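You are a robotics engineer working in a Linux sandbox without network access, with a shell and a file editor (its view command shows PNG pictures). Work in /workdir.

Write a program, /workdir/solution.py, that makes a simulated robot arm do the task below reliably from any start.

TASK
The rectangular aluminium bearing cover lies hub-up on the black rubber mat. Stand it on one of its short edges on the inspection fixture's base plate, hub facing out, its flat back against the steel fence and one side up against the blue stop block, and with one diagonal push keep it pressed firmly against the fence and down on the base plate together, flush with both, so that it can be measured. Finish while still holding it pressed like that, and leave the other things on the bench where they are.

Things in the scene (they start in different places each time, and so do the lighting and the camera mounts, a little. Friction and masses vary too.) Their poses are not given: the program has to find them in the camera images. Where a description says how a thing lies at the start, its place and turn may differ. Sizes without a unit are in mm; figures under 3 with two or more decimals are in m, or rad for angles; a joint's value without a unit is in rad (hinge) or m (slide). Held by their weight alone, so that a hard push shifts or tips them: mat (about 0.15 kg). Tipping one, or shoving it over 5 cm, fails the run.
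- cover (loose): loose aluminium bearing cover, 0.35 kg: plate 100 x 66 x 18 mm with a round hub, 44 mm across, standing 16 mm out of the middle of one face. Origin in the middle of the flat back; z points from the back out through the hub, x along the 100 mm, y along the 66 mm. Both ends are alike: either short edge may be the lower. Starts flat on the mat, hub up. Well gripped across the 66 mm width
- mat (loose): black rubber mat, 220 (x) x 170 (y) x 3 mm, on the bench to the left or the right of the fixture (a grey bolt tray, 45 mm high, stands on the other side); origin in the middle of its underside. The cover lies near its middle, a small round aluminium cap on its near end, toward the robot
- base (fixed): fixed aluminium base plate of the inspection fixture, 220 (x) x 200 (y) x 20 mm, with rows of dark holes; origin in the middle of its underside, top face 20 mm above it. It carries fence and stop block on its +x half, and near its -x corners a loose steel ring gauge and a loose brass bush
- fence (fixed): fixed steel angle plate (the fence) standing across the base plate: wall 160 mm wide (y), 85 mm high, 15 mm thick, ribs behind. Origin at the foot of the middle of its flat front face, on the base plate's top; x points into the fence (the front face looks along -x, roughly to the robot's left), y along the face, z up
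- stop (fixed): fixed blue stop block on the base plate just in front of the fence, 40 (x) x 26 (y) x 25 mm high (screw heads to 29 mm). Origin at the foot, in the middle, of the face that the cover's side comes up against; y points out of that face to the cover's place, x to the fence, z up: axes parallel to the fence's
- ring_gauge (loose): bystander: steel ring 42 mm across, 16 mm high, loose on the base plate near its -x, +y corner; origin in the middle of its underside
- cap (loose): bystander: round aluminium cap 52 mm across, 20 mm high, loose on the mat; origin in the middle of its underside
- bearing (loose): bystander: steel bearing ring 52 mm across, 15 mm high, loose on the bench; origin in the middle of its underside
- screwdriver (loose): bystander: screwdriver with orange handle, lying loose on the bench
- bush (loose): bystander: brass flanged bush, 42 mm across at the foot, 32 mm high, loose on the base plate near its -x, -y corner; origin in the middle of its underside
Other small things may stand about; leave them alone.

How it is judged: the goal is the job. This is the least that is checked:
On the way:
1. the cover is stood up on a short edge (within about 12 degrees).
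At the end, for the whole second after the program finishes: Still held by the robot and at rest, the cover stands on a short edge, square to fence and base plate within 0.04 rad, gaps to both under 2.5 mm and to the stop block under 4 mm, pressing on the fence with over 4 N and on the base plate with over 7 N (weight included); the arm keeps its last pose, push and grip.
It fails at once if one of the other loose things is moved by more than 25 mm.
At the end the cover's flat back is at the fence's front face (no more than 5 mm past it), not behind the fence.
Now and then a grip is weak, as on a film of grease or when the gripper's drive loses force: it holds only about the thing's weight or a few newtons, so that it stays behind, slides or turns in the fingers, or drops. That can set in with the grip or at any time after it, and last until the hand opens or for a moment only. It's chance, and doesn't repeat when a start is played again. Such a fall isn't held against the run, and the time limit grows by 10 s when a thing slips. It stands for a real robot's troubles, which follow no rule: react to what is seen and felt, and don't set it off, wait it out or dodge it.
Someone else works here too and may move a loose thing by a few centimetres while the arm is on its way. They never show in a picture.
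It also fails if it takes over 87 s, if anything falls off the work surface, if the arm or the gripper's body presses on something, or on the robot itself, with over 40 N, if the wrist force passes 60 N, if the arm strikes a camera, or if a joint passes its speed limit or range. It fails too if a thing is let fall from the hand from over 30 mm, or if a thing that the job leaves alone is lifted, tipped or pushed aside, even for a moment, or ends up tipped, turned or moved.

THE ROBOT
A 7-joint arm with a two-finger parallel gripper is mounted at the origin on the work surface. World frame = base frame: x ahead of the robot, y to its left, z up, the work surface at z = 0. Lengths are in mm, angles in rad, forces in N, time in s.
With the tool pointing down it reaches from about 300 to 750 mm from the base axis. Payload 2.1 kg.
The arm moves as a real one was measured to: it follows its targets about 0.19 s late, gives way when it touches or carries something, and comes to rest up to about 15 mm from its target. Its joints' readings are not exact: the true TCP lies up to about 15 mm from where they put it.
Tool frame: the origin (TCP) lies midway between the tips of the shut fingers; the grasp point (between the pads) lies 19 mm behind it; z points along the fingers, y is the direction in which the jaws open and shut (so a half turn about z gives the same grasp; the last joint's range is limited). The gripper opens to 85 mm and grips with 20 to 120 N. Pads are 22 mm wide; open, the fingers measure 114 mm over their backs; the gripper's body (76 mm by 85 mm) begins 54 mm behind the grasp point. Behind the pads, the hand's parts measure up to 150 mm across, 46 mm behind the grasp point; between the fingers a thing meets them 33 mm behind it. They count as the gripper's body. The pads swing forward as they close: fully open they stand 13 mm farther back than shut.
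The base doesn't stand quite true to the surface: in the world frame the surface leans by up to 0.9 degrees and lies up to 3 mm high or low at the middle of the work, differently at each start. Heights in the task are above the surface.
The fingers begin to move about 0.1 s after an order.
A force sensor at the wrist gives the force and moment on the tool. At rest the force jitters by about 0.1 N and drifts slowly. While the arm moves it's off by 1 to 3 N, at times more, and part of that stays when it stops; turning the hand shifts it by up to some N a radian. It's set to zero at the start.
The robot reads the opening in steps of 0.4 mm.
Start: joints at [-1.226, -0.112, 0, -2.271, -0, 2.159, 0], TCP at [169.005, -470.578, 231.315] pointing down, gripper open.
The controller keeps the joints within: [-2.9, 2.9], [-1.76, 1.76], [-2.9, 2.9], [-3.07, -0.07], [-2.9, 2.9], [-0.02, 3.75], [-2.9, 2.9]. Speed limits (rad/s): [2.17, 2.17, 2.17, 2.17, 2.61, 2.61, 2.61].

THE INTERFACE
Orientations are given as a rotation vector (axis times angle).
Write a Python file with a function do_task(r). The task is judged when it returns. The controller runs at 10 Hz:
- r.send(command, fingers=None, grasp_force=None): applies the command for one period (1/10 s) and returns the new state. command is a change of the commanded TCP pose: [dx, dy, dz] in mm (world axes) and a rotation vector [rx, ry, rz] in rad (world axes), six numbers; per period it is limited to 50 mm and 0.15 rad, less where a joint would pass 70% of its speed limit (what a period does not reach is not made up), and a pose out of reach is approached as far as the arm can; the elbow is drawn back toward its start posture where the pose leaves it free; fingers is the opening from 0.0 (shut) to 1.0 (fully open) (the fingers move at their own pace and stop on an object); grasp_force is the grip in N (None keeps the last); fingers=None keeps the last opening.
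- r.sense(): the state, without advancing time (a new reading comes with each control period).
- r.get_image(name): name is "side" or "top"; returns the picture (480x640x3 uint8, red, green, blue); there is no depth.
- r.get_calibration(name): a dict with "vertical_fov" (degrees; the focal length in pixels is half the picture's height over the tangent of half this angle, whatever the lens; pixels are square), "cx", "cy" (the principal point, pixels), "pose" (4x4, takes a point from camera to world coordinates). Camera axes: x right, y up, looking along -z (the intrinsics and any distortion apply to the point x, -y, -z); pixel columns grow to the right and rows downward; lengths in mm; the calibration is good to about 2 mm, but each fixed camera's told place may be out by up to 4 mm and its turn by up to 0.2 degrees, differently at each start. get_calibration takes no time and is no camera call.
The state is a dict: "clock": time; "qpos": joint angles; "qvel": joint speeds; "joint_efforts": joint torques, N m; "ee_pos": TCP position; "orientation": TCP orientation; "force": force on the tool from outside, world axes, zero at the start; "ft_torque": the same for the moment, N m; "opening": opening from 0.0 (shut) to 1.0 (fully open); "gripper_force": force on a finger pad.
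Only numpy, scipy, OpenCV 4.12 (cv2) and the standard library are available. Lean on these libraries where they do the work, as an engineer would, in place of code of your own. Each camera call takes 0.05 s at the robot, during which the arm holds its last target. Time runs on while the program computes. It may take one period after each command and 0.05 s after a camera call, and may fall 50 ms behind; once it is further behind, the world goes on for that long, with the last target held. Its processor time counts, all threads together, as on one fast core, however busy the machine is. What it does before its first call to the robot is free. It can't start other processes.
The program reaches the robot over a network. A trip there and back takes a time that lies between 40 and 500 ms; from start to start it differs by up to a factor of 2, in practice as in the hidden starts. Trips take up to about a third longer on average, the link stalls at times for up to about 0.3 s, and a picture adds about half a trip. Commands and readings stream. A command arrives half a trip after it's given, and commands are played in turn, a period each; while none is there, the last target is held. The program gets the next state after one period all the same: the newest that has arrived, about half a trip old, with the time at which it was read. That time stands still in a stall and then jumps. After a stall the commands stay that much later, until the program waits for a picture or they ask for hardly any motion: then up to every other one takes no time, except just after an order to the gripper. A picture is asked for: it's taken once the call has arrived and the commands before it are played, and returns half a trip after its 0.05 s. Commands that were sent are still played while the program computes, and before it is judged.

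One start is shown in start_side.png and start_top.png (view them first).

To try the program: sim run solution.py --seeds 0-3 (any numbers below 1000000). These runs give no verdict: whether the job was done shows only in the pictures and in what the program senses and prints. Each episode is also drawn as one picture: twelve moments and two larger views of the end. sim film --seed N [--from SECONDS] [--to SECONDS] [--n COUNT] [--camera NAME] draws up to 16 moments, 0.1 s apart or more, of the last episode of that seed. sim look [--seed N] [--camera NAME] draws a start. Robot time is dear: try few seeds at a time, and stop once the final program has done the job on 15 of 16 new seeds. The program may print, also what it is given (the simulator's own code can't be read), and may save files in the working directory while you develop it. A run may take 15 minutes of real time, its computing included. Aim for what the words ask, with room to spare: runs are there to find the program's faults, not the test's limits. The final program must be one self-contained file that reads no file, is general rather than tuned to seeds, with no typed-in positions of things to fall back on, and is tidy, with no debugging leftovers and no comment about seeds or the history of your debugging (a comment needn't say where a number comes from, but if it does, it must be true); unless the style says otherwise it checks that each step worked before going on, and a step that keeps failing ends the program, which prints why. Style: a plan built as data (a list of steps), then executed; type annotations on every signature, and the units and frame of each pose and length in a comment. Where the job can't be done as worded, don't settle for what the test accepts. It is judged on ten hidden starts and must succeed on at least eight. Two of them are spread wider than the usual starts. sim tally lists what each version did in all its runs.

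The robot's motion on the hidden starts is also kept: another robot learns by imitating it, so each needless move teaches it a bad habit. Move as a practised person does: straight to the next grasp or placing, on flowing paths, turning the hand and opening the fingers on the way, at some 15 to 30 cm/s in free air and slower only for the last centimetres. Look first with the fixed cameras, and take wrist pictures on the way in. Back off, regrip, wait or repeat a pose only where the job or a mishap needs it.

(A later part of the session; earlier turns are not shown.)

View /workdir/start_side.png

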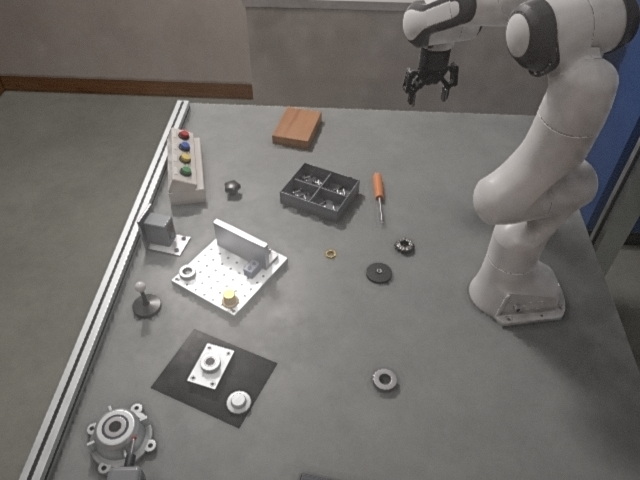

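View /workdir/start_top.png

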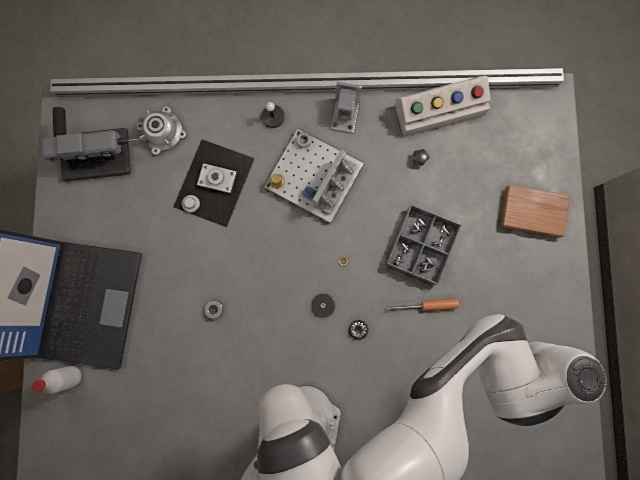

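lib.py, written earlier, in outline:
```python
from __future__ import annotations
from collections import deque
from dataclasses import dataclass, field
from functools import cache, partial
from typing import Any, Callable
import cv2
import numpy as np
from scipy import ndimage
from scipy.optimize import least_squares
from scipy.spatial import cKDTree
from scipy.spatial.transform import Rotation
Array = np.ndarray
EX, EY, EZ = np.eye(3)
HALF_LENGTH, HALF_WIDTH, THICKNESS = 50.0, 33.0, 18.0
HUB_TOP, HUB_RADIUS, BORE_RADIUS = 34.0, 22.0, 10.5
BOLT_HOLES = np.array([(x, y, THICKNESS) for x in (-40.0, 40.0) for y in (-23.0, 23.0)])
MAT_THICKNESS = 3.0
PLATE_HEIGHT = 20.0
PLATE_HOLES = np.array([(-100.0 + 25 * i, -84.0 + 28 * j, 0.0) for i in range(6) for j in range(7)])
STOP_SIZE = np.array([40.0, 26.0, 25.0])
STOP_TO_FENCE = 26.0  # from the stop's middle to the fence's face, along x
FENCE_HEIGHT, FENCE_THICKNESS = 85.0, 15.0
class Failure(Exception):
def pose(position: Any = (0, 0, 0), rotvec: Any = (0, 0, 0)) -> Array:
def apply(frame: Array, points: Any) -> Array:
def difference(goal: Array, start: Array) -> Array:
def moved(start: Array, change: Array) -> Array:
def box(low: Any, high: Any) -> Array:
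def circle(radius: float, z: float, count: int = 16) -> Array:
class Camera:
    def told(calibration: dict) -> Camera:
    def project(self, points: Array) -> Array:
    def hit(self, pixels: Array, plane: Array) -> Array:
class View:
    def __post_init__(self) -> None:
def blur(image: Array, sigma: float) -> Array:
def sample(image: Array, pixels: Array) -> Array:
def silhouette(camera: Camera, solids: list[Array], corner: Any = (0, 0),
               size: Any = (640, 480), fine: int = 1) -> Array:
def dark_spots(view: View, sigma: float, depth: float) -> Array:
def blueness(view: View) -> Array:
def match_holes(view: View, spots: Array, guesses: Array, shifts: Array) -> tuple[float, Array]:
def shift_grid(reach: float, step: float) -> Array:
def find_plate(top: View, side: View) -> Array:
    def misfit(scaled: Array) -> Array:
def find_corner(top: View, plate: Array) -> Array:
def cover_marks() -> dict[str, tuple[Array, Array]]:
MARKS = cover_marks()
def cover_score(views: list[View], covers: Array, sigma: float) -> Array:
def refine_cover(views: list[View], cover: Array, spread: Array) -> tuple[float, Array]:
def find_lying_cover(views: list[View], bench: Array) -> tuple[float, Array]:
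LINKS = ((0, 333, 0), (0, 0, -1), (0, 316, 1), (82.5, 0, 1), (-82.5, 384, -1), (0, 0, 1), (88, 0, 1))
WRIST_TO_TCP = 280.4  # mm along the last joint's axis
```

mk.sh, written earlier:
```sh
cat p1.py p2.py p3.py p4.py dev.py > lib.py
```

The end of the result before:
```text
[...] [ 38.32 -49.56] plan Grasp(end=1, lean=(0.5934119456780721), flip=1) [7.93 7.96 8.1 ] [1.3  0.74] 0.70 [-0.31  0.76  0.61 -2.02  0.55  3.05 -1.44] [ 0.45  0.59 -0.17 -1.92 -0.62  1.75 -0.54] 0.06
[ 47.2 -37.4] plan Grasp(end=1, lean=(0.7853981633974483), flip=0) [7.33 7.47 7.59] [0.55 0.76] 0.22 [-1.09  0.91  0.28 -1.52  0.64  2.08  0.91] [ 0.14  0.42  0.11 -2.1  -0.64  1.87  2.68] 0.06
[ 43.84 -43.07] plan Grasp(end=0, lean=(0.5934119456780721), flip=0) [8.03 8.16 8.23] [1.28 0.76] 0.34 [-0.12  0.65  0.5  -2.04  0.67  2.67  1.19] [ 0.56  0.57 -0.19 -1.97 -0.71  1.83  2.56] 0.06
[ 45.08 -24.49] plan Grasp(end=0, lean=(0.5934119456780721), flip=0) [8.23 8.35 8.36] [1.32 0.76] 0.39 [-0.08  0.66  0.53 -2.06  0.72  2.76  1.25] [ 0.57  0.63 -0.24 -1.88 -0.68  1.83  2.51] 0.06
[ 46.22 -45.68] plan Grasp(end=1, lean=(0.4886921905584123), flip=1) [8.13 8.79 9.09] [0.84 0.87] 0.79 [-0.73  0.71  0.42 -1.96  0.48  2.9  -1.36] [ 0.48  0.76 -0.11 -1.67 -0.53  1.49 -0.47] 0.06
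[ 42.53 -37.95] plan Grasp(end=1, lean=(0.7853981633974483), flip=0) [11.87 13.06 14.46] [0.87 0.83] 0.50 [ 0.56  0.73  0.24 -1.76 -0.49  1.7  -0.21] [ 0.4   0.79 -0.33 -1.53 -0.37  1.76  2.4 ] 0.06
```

```bash
cd /workdir; cat > run.sh <<'E'
sh mk.sh; sim run lib.py --seeds $1 > out.txt 2>&1
while IFS= read -r l; do case "$l" in *data/r_*) echo "$l"; cat $(echo $l | grep -o 'data/r_[0-9]*').txt | sed 's/np.float64//g';; *) echo "$l";; esac; done < out.txt
E
sh run.sh 1
```

```text
seed 1: ran (40.81 s, 0.42 s of it while the program computed)
  peaks (forces smoothed over 0.04 s; joint_speed as a share of its limit): {'wrist_N': 22.89, 'joint_speed': 0.45}
  printed:
    data/r_1799214352340794099
0.0 == survey
1.0 cover 0.68 [ 509.23 -259.83    0.92] corner [566.72 -50.67  17.54]
1.0 == reach
1.1 plan Grasp(end=0, lean=(0.6981317007977318), flip=0) [6.85 7.17 7.34] [0.69 0.78] 0.53 [-0.79  0.91  0.19 -1.4   0.24  1.7   0.53] [ 0.33  0.67 -0.12 -1.75 -0.8   1.93  2.37]
3.9 == aim
5.0 hand [-0.4   6.7  -8.79] cover 0.68 [-0.17  0.15  0.    0.    0.    0.  ]
5.0 == descend
7.5 touch -7.04 [  1.04   1.15 -16.     0.     0.    -0.01] [ 2.82  2.4   0.57  0.01 -0.02 -0.  ]
7.5 == grip
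10.4 grip 62.67 127.03 [-0.61 -2.62  0.13 -0.   -0.   -0.  ]
10.4 == carry
13.9 == sight
14.4 hand [-10.83   6.41  -4.45]
14.4 == seat
15.5 0 [  0.   -0.1   0.5  53.5 143.3  15.3] [-10.88   2.74  21.74  -0.69  -0.39  -0.76] [  6.08   5.06 -12.85   0.69   0.39   0.76]
15.7 2 [ 0.2  0.1 -0.4 57.9 77.7 -3.3] [-5.17  3.94 12.77 -0.91 -0.77 -1.07] [ 2.69  1.48 -6.28  0.91  0.77  1.07]
15.9 4 [  0.    0.3  -0.1  53.8  98.7 -37.5] [-4.87  4.98 11.1  -0.6  -0.9  -1.21] [ 4.71 -1.87 -7.01  0.6   0.9   1.21]
16.1 6 [ -0.3   0.1   0.2  53.8 104.7 -17.7] [-4.85  5.55 10.93 -0.22 -0.97 -1.31] [ 7.   -4.74 -9.14  0.22  0.97  1.31]
16.3 8 [ -0.2   0.    0.2  66.7 104.4  15.7] [-3.82  5.83  9.69 -0.07 -1.03 -1.37] [  8.29  -7.41 -10.22   0.07   1.03   1.37]
16.5 10 [ -0.2   0.2   0.3  49.7 123.7 -20.4] [-1.9   4.72  6.55 -0.09 -0.93 -1.27] [ 8.67 -8.59 -9.41  0.09  0.93  1.27]
16.7 12 [ -1.2   0.1   0.4  83.1 184.   37.4] [-1.59  2.92  3.12 -0.18 -0.73 -0.86] [10.31 -9.14 -8.24  0.18  0.73  0.86]
16.9 14 [ -2.6  -0.    1.9  -6.4 274.9 -11.7] [-1.35  2.45  2.27 -0.06 -0.86 -0.54] [ 11.57 -10.97  -9.27   0.06   0.86   0.54]
17.1 16 [ -3.4   0.    4.4  72.1 249.4  18.2] [-1.27  2.3   2.12  0.11 -1.14 -0.16] [ 12.61 -13.17  -9.98  -0.11   1.14   0.16]
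17.4 18 [ -4.3   0.2   5.7 101.1 170.5  14.9] [-1.11  2.19  2.08  0.29 -1.32  0.24] [ 13.22 -15.43 -10.17  -0.29   1.32  -0.24]
17.5 20 [ -4.7   0.5   6.2 172.  202.3  90. ] [-1.03  2.01  1.97  0.44 -1.26  0.55] [ 13.69 -17.47 -10.07  -0.44   1.26  -0.55]
17.7 22 [ -4.9   1.3   6.3 269.7 228.5 174.8] [-0.81  1.77  1.85  0.71 -1.04  1.07] [ 13.96 -19.14  -9.84  -0.71   1.04  -1.07]
17.9 24 [ -5.1   2.2   6.  297.3 236.8 196.1] [-0.59  1.44  1.7   0.91 -0.87  1.45] [ 14.06 -20.4   -9.66  -0.91   0.87  -1.45]
18.1 26 [ -5.3   2.5   5.8 336.3 260.4 241.6] [-0.47  0.2   1.65  1.02 -0.79  1.65] [ 14.27 -20.54  -9.65  -1.02   0.79  -1.65]
18.4 28 [ -5.2   2.6   5.7 339.3 283.2 237.3] [-0.43 -1.2   1.55  1.13 -0.71  1.76] [ 14.53 -20.53  -9.64  -1.13   0.71  -1.76]
18.5 30 [ -5.    3.4   5.5 396.2 345.1 295.2] [-0.36 -1.28  1.51  1.29 -0.61  1.9 ] [ 14.84 -21.49  -9.75  -1.29   0.61  -1.9 ]
18.7 32 [ -5.3   4.    5.3 387.2 320.4 286.8] [-0.32 -1.39  1.46  1.48 -0.53  2.1 ] [ 15.12 -22.23  -9.91  -1.48   0.53  -2.1 ]
18.9 34 [ -5.1   4.7   5.3 369.  364.7 304. ] [-0.27 -1.48  1.39  1.59 -0.46  2.29] [ 15.47 -22.69 -10.12  -1.59   0.46  -2.29]
19.1 36 [ -5.3   5.4   5.5 296.1 435.2 282.6] [-0.19 -1.51  1.39  1.7  -0.38  2.4 ] [ 17.45 -22.64 -12.15  -1.7    0.38  -2.4 ]
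19.4 38 [ -5.4   6.    5.3 256.7 392.9 208. ] [-0.22 -1.54  1.43  1.79 -0.31  2.46] [ 19.53 -22.47 -14.26  -1.79   0.31  -2.46]
19.5 40 [ -5.8   6.1   6.1 213.7 451.6 168.8] [-0.1  -1.58  1.41  1.84 -0.28  2.48] [ 21.39 -22.28 -16.24  -1.84   0.28  -2.48]
19.7 42 [ -6.5   5.9   6.7 199.1 431.  139.7] [ 0.09 -1.63  1.37  1.93 -0.16  2.53] [ 23.11 -22.1  -18.1   -1.93   0.16  -2.53]
19.9 44 [ -7.9   5.4   8.5  89.7 421.2  67.9] [ 0.25 -1.68  1.33  2.   -0.08  2.55] [ 24.68 -21.99 -19.74  -2.     0.08  -2.55]
20.1 46 [ -8.8   5.2   9.3  21.2 386.2  13.8] [ 0.37 -1.67  1.34  2.09  0.02  2.58] [ 26.19 -21.96 -21.3   -2.09  -0.02  -2.58]
20.3 48 [ -9.8   4.8  10.6 -51.5 404.1 -25.4] [ 0.38 -1.69  1.33  2.13  0.07  2.61] [ 27.65 -21.96 -22.64  -2.13  -0.07  -2.61]
20.5 50 [ -10.7    4.8   11.7 -151.   389.5 -121.9] [ 0.47 -1.72  1.31  2.2   0.13  2.65] [ 28.91 -21.97 -23.85  -2.2   -0.13  -2.65]
20.7 52 [ -11.1    4.6   12.4 -180.6  410.  -162.8] [ 0.5  -1.75  1.31  2.24  0.16  2.7 ] [ 30.13 -22.   -24.94  -2.24  -0.16  -2.7 ]
20.9 54 [ -12.1    4.2   13.3 -231.8  366.4 -190.2] [ 0.5  -1.77  1.27  2.28  0.2   2.77] [ 31.27 -22.07 -25.85  -2.28  -0.2   -2.77]
21.1 56 [ -12.7    4.    14.1 -284.7  368.5 -192.1] [ 0.53 -1.8   1.26  2.32  0.23  2.82] [ 32.28 -22.15 -26.7   -2.32  -0.23  -2.82]
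21.3 58 [ -13.3    4.2   14.3 -335.8  307.7 -268.2] [ 0.51 -1.81  1.26  2.34  0.25  2.87] [ 33.26 -22.26 -27.48  -2.34  -0.25  -2.87]
21.5 60 [ -13.9    3.9   15.2 -366.   332.6 -264.7] [ 0.51 -1.79  1.26  2.4   0.31  2.96] [ 34.15 -22.4  -28.2   -2.4   -0.31  -2.96]
21.7 62 [ -14.6    4.1   15.9 -404.   318.8 -340.1] [ 0.47 -1.84  1.24  2.43  0.35  3.02] [ 34.98 -22.49 -28.79  -2.43  -0.35  -3.02]
21.9 64 [ -14.9    4.1   16.3 -454.8  315.6 -375.8] [ 0.5  -1.83  1.25  2.46  0.38  3.06] [ 35.69 -22.66 -29.34  -2.46  -0.38  -3.06]
22.1 66 [ -15.4    3.9   16.6 -461.9  270.7 -376.6] [ 0.48 -1.85  1.27  2.5   0.42  3.11] [ 36.38 -22.8  -29.87  -2.5   -0.42  -3.11]
22.3 68 [ -15.5    3.8   17.1 -451.1  341.4 -371.3] [ 0.45 -1.85  1.25  2.54  0.47  3.17] [ 37.02 -22.95 -30.27  -2.54  -0.47  -3.17]
23.5 rock 0
23.6 0.00 [ -16.9    3.6   17.8 -488.1  229.2 -399.6] [ 0.43 -1.91  1.23  2.63  0.59  3.31]
23.9 0.03 [ -16.8    3.8   18.  -514.8  256.8 -402.6] [ 0.42 -1.9   1.24  2.63  0.59  3.32]
24.2 0.05 [ -16.5    3.7   18.8 -592.2  187.1 -350.1] [ 0.39 -2.1   1.31  3.24  0.77  3.23]
24.5 0.07 [ -16.2    4.3   18.9 -619.4  -32.4 -293.8] [ 0.43 -2.63  1.76  5.01  1.27  2.64]
24.8 0.09 [ -15.9    4.    19.3 -694.9 -121.1 -125.6] [ 0.29 -3.07  2.13  6.62  1.54  2.5 ]
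25.1 0.07 [ -15.9    3.4   20.1 -761.4  -54.2 -125.7] [ 0.19 -3.68  2.76  8.97  1.42  2.52]
25.4 0.04 [ -15.9    3.5   19.  -658.9  -70.   -83.5] [ 0.12 -3.96  2.98  9.86  1.46  2.55]
25.7 0.02 [ -15.9    3.5   19.3 -538.8  -50.4 -145.9] [ 0.15 -3.94  3.01  9.83  1.45  2.58]
26.0 -0.00 [ -16.     5.1   16.   -40.3  180.  -184.4] [ 0.09 -3.91  3.01  9.43  1.44  2.92]
26.3 -0.03 [ -16.2    4.4   16.  -102.1   66.3 -293.9] [-0.07 -3.47  2.71  8.25  1.75  3.55]
26.6 -0.05 [ -16.4    4.4   15.6  -31.1   20.7 -273.9] [-0.12 -3.05  2.18  6.46  2.14  3.89]
26.8 -0.07 [ -16.2    4.5   15.8   19.5  120.4 -251.1] [-0.07 -2.6   1.74  4.83  2.05  3.97]
27.2 -0.09 [ -16.5    5.2   15.4   50.3   82.4 -306.3] [ 0.13 -1.9   1.04  2.16  2.01  3.95]
27.5 -0.07 [ -16.1    3.6   15.3  845.4   58.8 -154.3] [ 0.34 -1.7   0.93  1.1   1.9   3.44]
27.8 -0.04 [ -15.9    3.    15.5  898.2    6.9 -184.7] [ 0.53 -1.5   1.1   0.64  1.85  2.98]
28.1 -0.02 [ -16.     3.1   15.7  827.6   29.2 -142.1] [ 0.49 -1.51  1.08  0.66  1.85  2.97]
28.4 0.00 [ -15.5    3.8   16.5  421.3  -31.2 -166.1] [ 0.6  -1.7   0.95  1.18  1.85  2.48]
28.7 0.00 [-15.4   4.   18.3 -90.8 -88.1 105.4] [ 0.63 -1.81  0.86  1.56  1.72  2.31]
28.7 rock 1
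28.8 0.00 [ -15.7    5.    18.3 -352.5  -84.2  -61.5] [ 0.61 -1.8   0.89  1.74  1.66  2.38]
29.1 0.03 [ -15.6    5.1   17.9 -356.1 -116.7  -96. ] [ 0.59 -1.86  0.89  1.84  1.71  2.41]
29.4 0.05 [ -15.5    5.    17.4 -395.2 -134.7 -227.6] [ 0.51 -1.86  0.92  1.97  2.01  2.54]
29.7 0.07 [ -16.2    5.    16.6 -443.3 -328.3 -270.3] [ 0.29 -1.99  0.93  2.43  3.13  2.98]
30.0 0.09 [ -17.8    4.2   16.3 -561.8 -435.6 -338.8] [ 0.07 -2.04  1.01  2.91  4.34  3.34]
30.3 0.07 [ -18.5    3.4   15.7 -573.6 -550.  -326.3] [-0.17 -2.12  1.09  3.37  5.52  3.66]
30.6 0.04 [ -18.5    4.3   15.5 -497.8 -599.  -283.6] [-0.49 -2.17  1.18  3.8   6.64  3.64]
30.9 0.02 [ -17.8    4.6   15.5 -484.  -636.6 -246.8] [-0.55 -2.17  1.16  3.79  6.65  3.65]
31.2 -0.00 [ -17.1    5.1   16.9 -404.3 -816.2 -194.7] [-0.58 -2.26  1.04  3.77  6.63  3.65]
31.5 -0.03 [ -16.5    6.4   17.4 -230.2 -570.3  -82.3] [-0.74 -2.37  1.11  3.72  5.71  4.1 ]
31.8 -0.05 [ -15.5    6.4   17.8 -193.3 -284.   -82.7] [-0.58 -2.39  1.2   3.74  4.17  4.06]
32.1 -0.07 [ -15.     6.4   18.3 -141.9 -188.5  -89.5] [-0.08 -2.4   1.29  3.75  1.95  3.8 ]
32.4 -0.09 [ -14.4    6.3   18.8 -131.8  169.   -54.8] [ 0.13 -2.35  1.47  3.73  0.02  3.62]
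32.7 -0.07 [ -14.1    6.1   19.4 -140.   467.3  -30. ] [ 0.11 -2.34  1.61  3.69 -1.72  3.51]
33.0 -0.04 [ -14.8    5.1   19.4 -217.5  533.6  -97.8] [-0.17 -2.23  1.7   3.64 -2.67  3.52]
33.2 -0.02 [ -15.     4.9   19.3 -255.4  629.7 -143.2] [-0.15 -2.24  1.68  3.64 -2.67  3.51]
33.6 0.00 [ -15.8    3.6   17.7 -339.   735.5 -238.3] [ 0.03 -2.19  1.81  3.67 -2.65  3.48]
33.9 0.00 [ -15.8    3.    17.5 -477.8  639.9 -289.7] [ 0.44 -2.28  1.86  4.06 -1.43  2.92]
33.9 rock 2
34.0 0.00 [ -16.2    3.1   17.1 -496.6  627.5 -288.8] [ 0.55 -2.38  1.82  4.25 -0.82  2.75]
34.3 0.03 [ -16.1    3.6   17.1 -506.2  480.1 -275.1] [ 0.6  -2.44  1.85  4.4  -0.37  2.71]
34.6 0.05 [ -15.3    4.1   18.1 -479.8  389.5 -294.3] [ 0.44 -2.48  1.78  4.4  -0.19  2.83]
34.9 0.07 [ -14.9    4.9   18.  -345.3   73.9 -299.1] [ 0.09 -2.52  1.69  4.47  0.75  3.49]
35.2 0.09 [ -17.     3.6   18.8 -403.9   69.1 -413.4] [-0.58 -2.43  1.66  4.68  1.37  5.44]
35.5 0.07 [ -17.4    3.6   19.1 -437.7   63.7 -412.5] [-1.55 -2.3   1.63  4.71  1.41  7.96]
35.8 0.04 [ -16.8    4.5   18.2 -359.9  -23.1 -260.6] [-2.03 -2.28  1.59  4.74  1.51  9.25]
36.1 0.02 [ -16.6    4.7   18.1 -373.8   23.5 -307.9] [-2.05 -2.27  1.6   4.73  1.51  9.26]
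36.4 -0.00 [ -16.1    4.5   17.3 -524.1    5.7 -192.1] [-1.93 -2.23  1.65  4.84  1.75  8.89]
36.7 -0.03 [ -16.     5.    16.1 -300.4   -5.  -112.4] [-1.33 -2.35  1.71  5.07  2.4   7.12]
37.0 -0.05 [ -15.8    5.    16.  -229.2    0.7 -146.6] [-0.41 -2.48  1.76  5.03  2.35  4.73]
37.3 -0.07 [ -16.2    4.1   16.1 -234.3  -10.9   66.2] [ 0.42 -2.62  1.77  4.98  2.3   2.44]
37.6 -0.09 [ -16.     3.2   16.2 -185.9  -26.5  841.7] [ 0.38 -2.64  1.78  4.81  1.93  1.41]
37.9 -0.07 [ -16.1    3.2   16.3 -171.    61.2  856.3] [-0.12 -2.55  1.82  4.74  1.84 -0.61]
38.2 -0.04 [ -16.     2.5   17.1 -104.    33.6  796.3] [-0.34 -2.46  1.82  4.69  1.8  -1.57]
38.5 -0.02 [-15.6   3.5  16.1   9.7  61.9 597.1] [-0.38 -2.48  1.79  4.58  1.79 -1.46]
38.8 0.00 [-16.1   3.8  17.4 -75.5 104.2 424.1] [-0.31 -2.47  1.68  4.24  1.7  -1.04]
38.9 0.00 [ -16.6    2.7   18.5 -196.5   19.3  383.7] [-0.08 -2.39  1.59  3.96  1.4  -0.45]
seed 1 drawn, picture: /workdir/pics/film_17_1.png
1 run
```

View /workdir/pics/film_17_1.png

```bash
cd /workdir; cat > v.py <<'E'
from lib import *
import glob,sys
def load(k): return pickle.load(open(sorted(glob.glob('data/r_*.pkl'))[k],'rb'))
def tr(L,a,b,st=1):
    for g,c,s in L['trace'][::st]:
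        if a<=s['clock']<=b:
            T=pose(s['ee_pos'],s['orientation']);print('%.2f'%s['clock'],'goal',g[:3,3].round(1),'tcp',s['ee_pos'].round(1),(difference(g,T)[3:]*100).round(1),'F',s['force'].round(1),s['ft_torque'],'gap %.1f gf %.0f'%(s['opening']*85,s['gripper_force']))
def crops(L,ks,h=50,w=480):
    E=[View(Camera.told(L['c'+n]),L['pics'][0][n]) for n in('top','side')];find_plate(*E);out=[]
    for k in ks:
        d=L['pics'][k]
        for e,n in zip(E,('top','side')):
            if n in d:out.append(cv2.resize(cv2.getRectSubPix(d[n],(2*h,2*h),tuple(np.round(e.camera.project(d['s']['ee_pos'])))),(w,w),interpolation=cv2.INTER_CUBIC))
    return out
def sheet(ims,n=4):
    ims=ims+[ims[0]*0]*(-len(ims)%n);cv2.imwrite('z.png',np.vstack([np.hstack(ims[i:i+n]) for i in range(0,len(ims),n)])[...,::-1])
E
python3 -c "
from v import *
L=load(-1);tr(L,3,15.5);sheet(crops(L,[2,3],40,600),3)"
```

View /workdir/z.png

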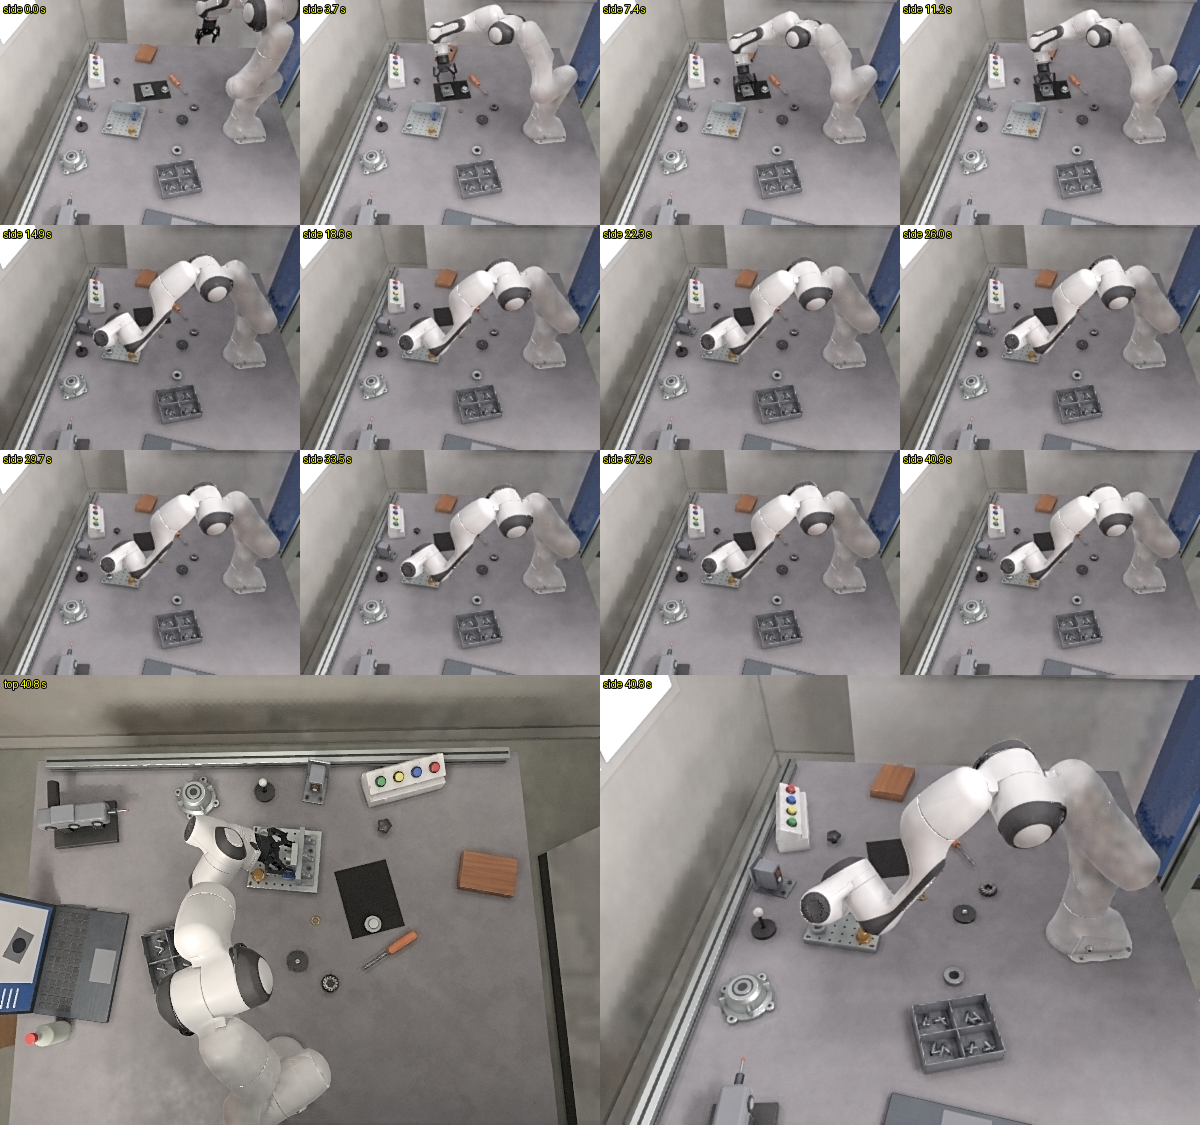

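```text
3.07 goal [ 514.6 -283.2   72.8] tcp [ 457.9 -334.5  154.6] [14.7  4.6 -2. ] F [-0.1 -0.4 -0.2] [-0.85 -0.39 -0.02] gap 85.1 gf 0
3.19 goal [ 516.3 -281.1   69.2] tcp [ 475.6 -319.   133.4] [11.5  3.4 -1.9] F [ 1.2 -0.5 -1.2] [-0.94 -0.42 -0.01] gap 85.1 gf 0
3.29 goal [ 516.5 -280.9   68.8] tcp [ 486.4 -307.3  113.5] [ 8.7  2.3 -1.9] F [ 1.2  0.9 -1.7] [-0.99 -0.45 -0.03] gap 85.1 gf 0
3.40 goal [ 516.5 -280.9   68.8] tcp [ 495.2 -296.2   92.6] [ 6.  1. -2.] F [ 0.8 -0.5 -1.2] [-1.06 -0.46 -0.01] gap 85.1 gf 0
3.44 goal [ 516.5 -280.9   68.8] tcp [ 498.  -292.7   85.6] [ 5.1  0.6 -2. ] F [ 0.8 -0.3 -0.4] [-1.08 -0.47 -0.01] gap 85.1 gf 0
3.52 goal [ 516.5 -280.9   68.8] tcp [ 502.3 -287.7   74.8] [ 3.8  0.1 -2. ] F [-0.9  0.  -1.6] [-1.12 -0.49 -0.01] gap 85.1 gf 0
3.62 goal [ 516.5 -280.9   68.8] tcp [ 506.6 -283.7   65.1] [ 2.8 -0.3 -1.9] F [ 0.7  0.1 -2.5] [-1.12 -0.5  -0.01] gap 85.1 gf 0
3.79 goal [ 516.5 -280.9   68.8] tcp [ 510.8 -283.3   60.5] [ 2.5 -0.1 -1.7] F [ 0.4  0.1 -1.4] [-1.12 -0.45  0.02] gap 85.1 gf 0
3.90 goal [ 516.5 -280.9   68.8] tcp [ 512.4 -284.6   61.8] [ 2.7  0.2 -1.5] F [-0.4 -0.2 -0.8] [-1.12 -0.42  0.04] gap 85.1 gf 0
5.12 goal [ 516.2 -280.2   67.2] tcp [ 516.5 -284.    67.5] [ 1.5  0.6 -0.5] F [ 0.1 -0.2 -0.8] [-1.12 -0.43  0.02] gap 85.1 gf 0
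5.21 goal [ 515.2 -278.2   63.1] tcp [ 516.6 -284.    67.5] [ 1.5  0.6 -0.5] F [ 0.1 -0.3 -0.9] [-1.11 -0.41  0.02] gap 85.1 gf 0
5.29 goal [ 513.7 -274.9   55.9] tcp [ 516.6 -284.1   67.6] [ 1.6  0.6 -0.5] F [-0.2 -0.2 -0.9] [-1.12 -0.41  0.02] gap 85.1 gf 0
5.41 goal [ 512.  -271.3   47.2] tcp [ 516.6 -284.    67.6] [ 1.5  0.6 -0.5] F [-0.1 -0.4 -0.9] [-1.12 -0.41  0.03] gap 85.1 gf 0
5.49 goal [ 510.5 -268.2   38.1] tcp [ 516.6 -283.7   67.3] [ 1.4  0.6 -0.5] F [ 0.2 -0.3 -0.8] [-1.11 -0.42  0.02] gap 85.1 gf 0
5.59 goal [ 509.7 -266.6   30.5] tcp [ 516.6 -282.9   66.3] [ 1.1  0.5 -0.4] F [ 0.2 -0.  -0.7] [-1.11 -0.41  0.01] gap 85.1 gf 0
5.69 goal [ 509.4 -266.1   23.9] tcp [ 515.9 -281.3   63.4] [ 0.6  0.2 -0.3] F [ 0.1 -0.7 -0.6] [-1.13 -0.42  0.02] gap 85.1 gf 0
5.81 goal [ 509.4 -266.1   18.4] tcp [ 513.3 -276.9   57.4] [-0.4 -0.6 -0.4] F [-0.3 -0.5 -0.7] [-1.12 -0.41  0.02] gap 85.1 gf 0
5.92 goal [ 509.4 -266.1   13.8] tcp [ 511.5 -272.7   48.5] [-0.9 -1.2 -0.2] F [-0.4  0.1 -1.2] [-1.14 -0.43  0.02] gap 85.1 gf 0
5.99 goal [ 509.4 -266.1   10.3] tcp [ 510.5 -270.    41.9] [-1.  -1.5 -0.1] F [-0.8 -0.6 -1. ] [-1.15 -0.44  0.02] gap 85.1 gf 0
6.10 goal [ 509.4 -266.1    7.9] tcp [ 509.4 -267.    33.2] [-1.2 -1.9  0.1] F [-0.1  0.3 -1. ] [-1.16 -0.46  0.01] gap 85.1 gf 0
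6.21 goal [ 509.4 -266.1    6.2] tcp [ 509.  -265.6   26.7] [-1.4 -2.1  0.3] F [-0.1  0.2 -0.8] [-1.17 -0.44  0.02] gap 85.1 gf 0
6.29 goal [ 509.4 -266.1    4.6] tcp [ 509.1 -265.4   22.8] [-1.3 -2.1  0.5] F [ 0.3 -0.2 -1.2] [-1.18 -0.44  0.01] gap 85.1 gf 0
6.39 goal [ 509.4 -266.1    3. ] tcp [ 509.3 -265.4   19. ] [-1.3 -2.   0.7] F [-0.1  0.  -1. ] [-1.18 -0.43  0.02] gap 85.1 gf 0
6.50 goal [ 509.4 -266.1    1.4] tcp [ 509.7 -265.5   15.9] [-1.1 -1.9  0.9] F [ 0.3 -0.5 -1.2] [-1.18 -0.43  0.01] gap 85.1 gf 0
6.59 goal [ 509.4 -266.1   -0.2] tcp [ 510.1 -265.6   13.8] [-0.9 -1.8  1.1] F [ 0.1 -0.2 -1. ] [-1.17 -0.43  0.02] gap 85.1 gf 0
6.69 goal [ 509.4 -266.1   -1.8] tcp [ 510.3 -265.6   12. ] [-0.8 -1.6  1.1] F [-0.1 -0.4 -0.4] [-1.16 -0.41  0.01] gap 85.1 gf 0
6.81 goal [ 509.4 -266.1   -3.4] tcp [ 510.5 -265.6   10.2] [-0.6 -1.3  1.1] F [ 0.2  0.  -1.2] [-1.16 -0.42  0.02] gap 85.1 gf 0
6.90 goal [ 509.4 -266.1   -5. ] tcp [ 510.6 -265.5    9. ] [-0.5 -1.1  1. ] F [ 0.1 -0.2 -1. ] [-1.16 -0.43  0.02] gap 85.1 gf 0
7.01 goal [ 509.4 -266.1   -6.6] tcp [ 510.7 -265.5    7.4] [-0.5 -0.9  0.9] F [ 0.1 -0.4 -0.8] [-1.15 -0.43  0.01] gap 85.1 gf 0
7.11 goal [ 509.4 -266.1   -8.2] tcp [ 510.7 -265.4    5.7] [-0.4 -0.7  0.9] F [ 0.   0.2 -0.6] [-1.15 -0.41  0.01] gap 85.1 gf 0
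7.19 goal [ 509.4 -266.1   -9.8] tcp [ 510.6 -265.3    4.1] [-0.4 -0.5  0.8] F [-0.3 -0.1 -0.8] [-1.14 -0.42  0.02] gap 85.1 gf 0
7.31 goal [ 509.4 -266.1  -11.4] tcp [ 510.6 -265.1    1.9] [-0.4 -0.3  0.7] F [-0.1 -0.3 -0.6] [-1.15 -0.42  0.02] gap 85.1 gf 0
7.37 goal [ 509.4 -266.1  -12.9] tcp [ 510.6 -265.     0.7] [-0.5 -0.3  0.7] F [-0.3 -0.4 -0.5] [-1.14 -0.42  0.02] gap 85.1 gf 0
7.49 goal [ 509.4 -266.1  -14.1] tcp [ 510.5 -264.9   -0.4] [-0.5 -0.2  0.6] F [ 0.5 -1.2  3.6] [-0.66 -0.1   0.04] gap 85.1 gf 2
7.59 goal [ 509.4 -266.1    8.6] tcp [ 510.5 -264.9   -0.4] [-0.5 -0.2  0.6] F [ 0.2 -0.9  3.2] [-0.63 -0.11  0.02] gap 85.1 gf 2
7.69 goal [ 509.4 -266.1    8.6] tcp [ 510.5 -264.9   -0.4] [-0.5 -0.2  0.6] F [ 0.3 -0.8  3.3] [-0.6  -0.1  -0.01] gap 85.1 gf 2
7.79 goal [ 509.4 -266.1    8.6] tcp [ 510.5 -265.    -0.4] [-0.5 -0.2  0.6] F [ 0.4 -0.8  3.8] [-0.53 -0.08 -0.04] gap 85.1 gf 2
7.91 goal [ 509.4 -266.1    8.6] tcp [ 510.4 -264.9   -0.5] [-0.5 -0.2  0.6] F [ 0.7 -0.8  4.7] [-0.39 -0.03 -0.05] gap 85.1 gf 3
7.99 goal [ 509.4 -266.1    8.6] tcp [ 510.6 -265.    -0.2] [-0.5 -0.1  0.6] F [-0.3  0.5  1.2] [-0.77 -0.16  0.01] gap 85.1 gf 1
8.12 goal [ 509.4 -266.1    8.6] tcp [ 511.3 -265.7    1.4] [-0.3  0.1  0.5] F [-0.1 -0.  -0.6] [-1.13 -0.4   0.02] gap 85.1 gf 0
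8.20 goal [ 509.4 -266.1    8.6] tcp [ 511.8 -266.2    2.6] [-0.1  0.3  0.5] F [ 0.2  0.2 -1. ] [-1.13 -0.4   0.02] gap 85.1 gf 0
8.31 goal [ 509.4 -266.1    8.6] tcp [ 512.2 -266.6    3.5] [0.  0.4 0.5] F [-0.1 -0.  -0.5] [-1.13 -0.4   0.  ] gap 85.1 gf 0
8.41 goal [ 509.4 -266.1    8.6] tcp [ 512.3 -266.6    3.7] [0.  0.4 0.5] F [ 0.  -0.1 -0.9] [-1.14 -0.4   0.02] gap 85.1 gf 0
8.50 goal [ 509.4 -266.1    8.6] tcp [ 512.3 -266.6    3.7] [0.  0.4 0.5] F [ 0.3 -0.2 -0.9] [-1.15 -0.4   0.02] gap 85.1 gf 0
8.58 goal [ 509.4 -266.1    8.6] tcp [ 512.3 -266.5    3.7] [0.  0.4 0.5] F [-0.  -0.1 -0.9] [-1.14 -0.4   0.02] gap 85.1 gf 0
8.68 goal [ 509.4 -266.1    8.6] tcp [ 512.3 -266.5    3.7] [0.  0.4 0.5] F [-0.  -0.1 -0.9] [-1.15 -0.41  0.01] gap 85.1 gf 0
8.77 goal [ 509.4 -266.1    8.6] tcp [ 512.4 -266.5    3.7] [0.  0.4 0.4] F [ 0.2 -0.4 -0.8] [-1.16 -0.41  0.02] gap 85.1 gf 0
8.92 goal [ 509.4 -266.1    8.6] tcp [ 512.5 -266.7    4.1] [0.1 0.5 0.4] F [-0.3 -0.1 -1. ] [-1.14 -0.41  0.01] gap 85.1 gf 0
9.02 goal [ 509.4 -266.1    8.6] tcp [ 512.7 -266.9    4.7] [0.2 0.6 0.4] F [ 0.  -0.3 -1.1] [-1.14 -0.41  0.02] gap 85.1 gf 0
9.11 goal [ 509.4 -266.1    8.6] tcp [ 512.9 -267.1    5.1] [0.2 0.6 0.4] F [ 0.1 -0.5 -0.9] [-1.13 -0.41  0.02] gap 85.1 gf 0
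9.15 goal [ 509.4 -266.1    8.6] tcp [ 513.  -267.2    5.3] [0.2 0.7 0.4] F [ 0.2 -0.2 -0.7] [-1.14 -0.4   0.02] gap 85.1 gf 0
9.23 goal [ 509.4 -266.1    8.6] tcp [ 513.1 -267.2    5.5] [0.3 0.7 0.4] F [ 0.1 -0.1 -0.8] [-1.14 -0.41  0.02] gap 85.1 gf 0
9.38 goal [ 509.4 -266.1    8.6] tcp [ 513.3 -267.4    5.8] [0.3 0.7 0.4] F [-0.2 -0.3 -0.9] [-1.13 -0.4   0.03] gap 85.1 gf 0
9.51 goal [ 509.4 -266.1    8.6] tcp [ 513.4 -267.4    6.1] [0.3 0.8 0.4] F [-0.  -0.2 -0.9] [-1.14 -0.39  0.01] gap 85.1 gf 0
9.59 goal [ 509.4 -266.1    8.6] tcp [ 513.4 -267.5    6.2] [0.4 0.8 0.4] F [ 0.1 -0.1 -0.8] [-1.15 -0.41  0.01] gap 85.1 gf 0
9.69 goal [ 509.4 -266.1    8.6] tcp [ 513.3 -267.5    6.3] [0.4 0.8 0.4] F [ 0.3 -0.1 -0.8] [-1.12 -0.41  0.01] gap 85.1 gf 0
9.82 goal [ 509.4 -266.1    8.6] tcp [ 513.1 -267.4    6.6] [0.4 0.7 0.4] F [ 0.1 -0.1 -0.7] [-1.14 -0.41  0.02] gap 85.1 gf 0
9.89 goal [ 509.4 -266.1    8.6] tcp [ 512.9 -267.4    6.7] [0.4 0.7 0.4] F [ 0.2 -0.3 -0.8] [-1.14 -0.39  0.01] gap 85.1 gf 0
9.97 goal [ 509.4 -266.1    8.6] tcp [ 512.6 -267.3    6.8] [0.4 0.7 0.3] F [-0.  -0.1 -1. ] [-1.14 -0.4   0.02] gap 85.1 gf 0
10.10 goal [ 509.4 -266.1    8.6] tcp [ 512.3 -267.2    7. ] [0.4 0.6 0.3] F [ 0.1 -0.1 -1. ] [-1.15 -0.4   0.01] gap 80.4 gf 0
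10.19 goal [ 509.4 -266.1    8.6] tcp [ 511.2 -267.4    7.4] [0.4 0.4 0.3] F [-2.1 -1.3  3.1] [-0.92  0.43  0.61] gap 68.2 gf 2
10.29 goal [ 509.4 -266.1    8.6] tcp [ 510.1 -269.8    9.7] [0.6 0.4 0.4] F [ 0.5 -1.3 -3.7] [-1.86 -0.6   0.06] gap 62.7 gf 125
10.39 goal [ 509.4 -266.1    8.6] tcp [ 508.8 -268.7    8.7] [0.4 0.1 0.2] F [ 1.8 -3.6  2. ] [-1.28 -0.54 -0.08] gap 62.7 gf 127
10.50 goal [ 509.4 -266.1   10.7] tcp [ 508.9 -268.6    8.7] [0.4 0.1 0.2] F [ 0.4 -1.7 -1.8] [-1.62 -0.52  0.03] gap 62.7 gf 126
10.61 goal [ 509.4 -266.1   16.1] tcp [ 508.9 -268.6    8.8] [0.4 0.1 0.2] F [ 0.6 -1.6 -1.8] [-1.63 -0.52  0.05] gap 62.7 gf 126
10.70 goal [ 509.4 -266.1   25.7] tcp [ 508.9 -268.6    8.7] [0.4 0.1 0.2] F [ 0.5 -1.7 -1.6] [-1.65 -0.51  0.07] gap 62.7 gf 126
10.80 goal [ 510.5 -264.6   39.8] tcp [ 508.9 -268.6    8.7] [-0.7 -0.2 -0.1] F [ 0.4 -1.8 -1.8] [-1.63 -0.5   0.05] gap 62.7 gf 126
10.90 goal [ 513.3 -261.    58. ] tcp [ 508.8 -268.6    8.7] [-3.4 -1.  -0.8] F [ 0.6 -1.8 -1.7] [-1.63 -0.51  0.07] gap 62.7 gf 126
11.01 goal [ 518.3 -254.5   78.6] tcp [ 508.9 -268.6    8.8] [-8.2 -2.4 -2. ] F [-0.2 -0.8 -4.1] [-1.79 -0.56  0.08] gap 62.7 gf 126
11.07 goal [ 524.7 -245.7  101.2] tcp [ 509.1 -268.3    8.9] [-14.7  -4.2  -3.8] F [-0.1 -0.4 -4.9] [-1.9  -0.64  0.05] gap 62.7 gf 126
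11.18 goal [ 532.1 -235.2  124.9] tcp [ 509.9 -267.8   10.9] [-22.1  -6.1  -5.9] F [-0.1 -0.1 -5.8] [-1.9  -0.66  0.02] gap 62.7 gf 126
11.31 goal [ 539.4 -224.   145.5] tcp [ 512.  -267.7   20.4] [-29.1  -7.4  -8.4] F [-0.4  0.5 -6.2] [-1.97 -0.63  0.04] gap 62.7 gf 126
11.41 goal [ 546.9 -212.   161.5] tcp [ 514.8 -266.3   35.8] [-35.9  -8.5 -10.7] F [ 0.5 -0.8 -7.9] [-1.98 -0.62  0.07] gap 62.7 gf 125
11.51 goal [ 554.5 -199.1  171.1] tcp [ 519.9 -262.8   57.3] [-41.3  -9.4 -12.2] F [-0.1 -2.  -6.8] [-1.87 -0.52  0.1 ] gap 62.7 gf 125
11.61 goal [ 561.9 -185.6  176. ] tcp [ 529.  -256.7   81.9] [-44.5  -9.3 -13. ] F [-1.3 -1.7 -5.7] [-1.78 -0.49  0.08] gap 62.7 gf 125
11.71 goal [ 568.8 -172.1  177.7] tcp [ 540.1 -245.5  108.8] [-46.4  -8.5 -13.3] F [ 0.  -2.5 -4.9] [-1.57 -0.45  0.04] gap 62.7 gf 125
11.81 goal [ 575.  -159.3  179.2] tcp [ 551.  -229.6  135. ] [-47.5  -7.3 -13.2] F [ 0.7 -0.  -3.5] [-1.22 -0.43 -0.02] gap 62.7 gf 125
11.90 goal [ 580.5 -147.   180.7] tcp [ 558.3 -214.6  154.7] [-47.7  -6.6 -13.2] F [-0.1  0.3 -1.1] [-0.99 -0.34 -0.  ] gap 62.7 gf 125
11.98 goal [ 585.7 -134.9  182.1] tcp [ 563.2 -201.3  167.4] [-48.   -6.2 -13.3] F [ 0.8 -1.7 -2.6] [-0.81 -0.28 -0.02] gap 62.7 gf 125
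12.10 goal [ 590.6 -122.6  183.5] tcp [ 568.4 -183.1  176.5] [-45.3  -5.6 -12.6] F [ 1.3  0.8 -4.2] [-0.55 -0.23  0.01] gap 62.7 gf 125
12.22 goal [ 595.4 -109.7  184.9] tcp [ 572.5 -165.3  178. ] [-43.1  -5.3 -11.9] F [ 0.4  0.2 -2.5] [-0.29 -0.16  0.  ] gap 62.7 gf 125
12.31 goal [600.2 -95.8 186.5] tcp [ 575.4 -151.9  176.9] [-43.9  -5.3 -11.9] F [ 0.3  0.3 -4.1] [-0.07 -0.17 -0.01] gap 62.7 gf 125
12.41 goal [605.  -80.9 188.2] tcp [ 578.4 -138.4  175.8] [-44.8  -5.1 -11.8] F [-0.6 -0.1 -3.1] [ 0.17 -0.17  0.  ] gap 62.7 gf 125
12.45 goal [609.3 -66.1 188.4] tcp [ 579.7 -133.2  175.7] [-50.3  -5.  -12.9] F [ 0.1  0.3 -3.5] [ 0.24 -0.17 -0.01] gap 62.7 gf 125
12.53 goal [612.9 -53.2 185.3] tcp [ 582.2 -123.3  175.9] [-51.9  -4.5 -13. ] F [-0.6 -0.2 -3.3] [ 0.42 -0.14 -0.02] gap 62.7 gf 125
12.70 goal [615.5 -43.6 177.2] tcp [ 590.2 -103.   179. ] [-46.   -2.1 -12. ] F [-0.2 -0.4 -1.9] [ 0.71 -0.22  0.02] gap 62.7 gf 125
12.81 goal [617.3 -37.4 164.2] tcp [592.1 -88.  181.4] [-42.8  -0.8 -11.6] F [-0.2  0.2 -3.3] [ 0.94 -0.16 -0.  ] gap 62.7 gf 125
12.92 goal [618.6 -33.8 148.4] tcp [591.7 -71.9 183.5] [-38.2  -0.5 -10.5] F [ 0.1  0.5 -2.2] [ 1.19 -0.08 -0.05] gap 62.7 gf 125
13.00 goal [619.5 -31.6 134. ] tcp [592.6 -59.3 184.7] [-34.5  -0.2  -9.6] F [-0.7 -0.1 -2. ] [ 1.38 -0.12 -0.04] gap 62.7 gf 125
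13.11 goal [620.2 -30.  123.8] tcp [595.4 -43.6 183.7] [-28.6   0.   -8.1] F [-0.5  2.6 -1.7] [ 1.59 -0.18 -0.03] gap 62.7 gf 125
13.20 goal [620.5 -29.2 118.3] tcp [598.3 -32.6 178.5] [-23.9   0.2  -7. ] F [-0.3  1.8 -1.5] [ 1.75 -0.22 -0.03] gap 62.7 gf 126
13.30 goal [620.7 -28.9 116.3] tcp [601.3 -24.3 167.4] [-19.1   0.1  -5.7] F [ 0.4  2.7 -2.1] [ 1.87 -0.26 -0.02] gap 62.7 gf 126
13.38 goal [620.7 -28.9 116.3] tcp [603.3 -20.5 154.5] [-15.5  -0.   -4.6] F [-0.4  2.4 -3.5] [ 1.98 -0.29 -0.04] gap 62.7 gf 126
13.45 goal [620.7 -28.9 116.3] tcp [604.6 -19.1 142.9] [-13.2  -0.3  -3.8] F [-0.6  0.3 -3.2] [ 2.03 -0.31 -0.04] gap 62.7 gf 126
13.57 goal [620.7 -28.9 116.3] tcp [606.4 -18.7 122.5] [-9.8 -0.8 -2.6] F [-0.4  0.7 -4. ] [ 2.16 -0.35 -0.04] gap 62.7 gf 126
13.68 goal [620.7 -28.9 116.3] tcp [607.8 -18.9 110.1] [-7.9 -1.1 -1.8] F [ 0.2  0.5 -5. ] [ 2.24 -0.36 -0.05] gap 62.7 gf 126
13.76 goal [620.7 -28.9 116.3] tcp [609.3 -18.9 105.6] [-7.  -1.1 -1.6] F [-0.1  0.9 -4.3] [ 2.24 -0.37 -0.05] gap 62.7 gf 126
13.86 goal [620.7 -28.9 116.3] tcp [611.4 -19.4 104.2] [-6.1 -1.  -1.7] F [-0.   1.2 -4.6] [ 2.22 -0.38 -0.02] gap 62.7 gf 126
14.53 goal [620.7 -29.5 115.3] tcp [618.2 -26.  114.2] [-2.5  1.  -1.7] F [-0.5  1.1 -3.5] [ 2.19 -0.33 -0.03] gap 62.7 gf 126
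14.63 goal [620.8 -30.9 112.9] tcp [618.5 -26.  114.2] [-2.4  1.1 -1.7] F [-0.2  0.7 -3.6] [ 2.2  -0.32 -0.03] gap 62.7 gf 126
14.72 goal [620.9 -33.6 108.4] tcp [618.5 -26.1 114.1] [-2.4  1.1 -1.6] F [-0.4  1.  -3.5] [ 2.21 -0.32 -0.03] gap 62.7 gf 126
14.82 goal [621.  -37.  102.5] tcp [618.5 -26.1 114. ] [-2.4  1.1 -1.6] F [-0.4  0.9 -3.3] [ 2.19 -0.32 -0.05] gap 62.7 gf 126
14.95 goal [621.1 -41.1  95.7] tcp [618.6 -26.8 113.8] [-2.3  1.1 -1.4] F [-0.5  0.9 -3.4] [ 2.19 -0.32 -0.04] gap 62.7 gf 126
15.01 goal [621.2 -44.7  89.6] tcp [618.6 -27.2 113.5] [-2.1  1.1 -1.2] F [-0.4  0.7 -3. ] [ 2.21 -0.34 -0.03] gap 62.7 gf 126
15.14 goal [621.3 -47.4  85.1] tcp [618.5 -29.3 111.6] [-1.6  1.  -0.8] F [-0.3  0.9 -2.8] [ 2.19 -0.34 -0.03] gap 62.7 gf 126
15.22 goal [621.3 -49.   82.4] tcp [618.  -31.4 109.6] [-1.2  0.7 -0.4] F [-0.6  1.2 -3.5] [ 2.21 -0.36 -0.02] gap 62.7 gf 126
15.31 goal [621.3 -49.7  81.2] tcp [616.9 -34.8 106. ] [-0.6  0.2  0.1] F [-0.4  1.4 -3.6] [ 2.21 -0.38 -0.04] gap 62.7 gf 126
15.45 goal [621.3 -49.7  81.1] tcp [615.8 -40.9  98.2] [ 0.1 -0.5  0.6] F [-0.7  0.8 -3.1] [ 2.23 -0.39 -0.04] gap 62.7 gf 126
```

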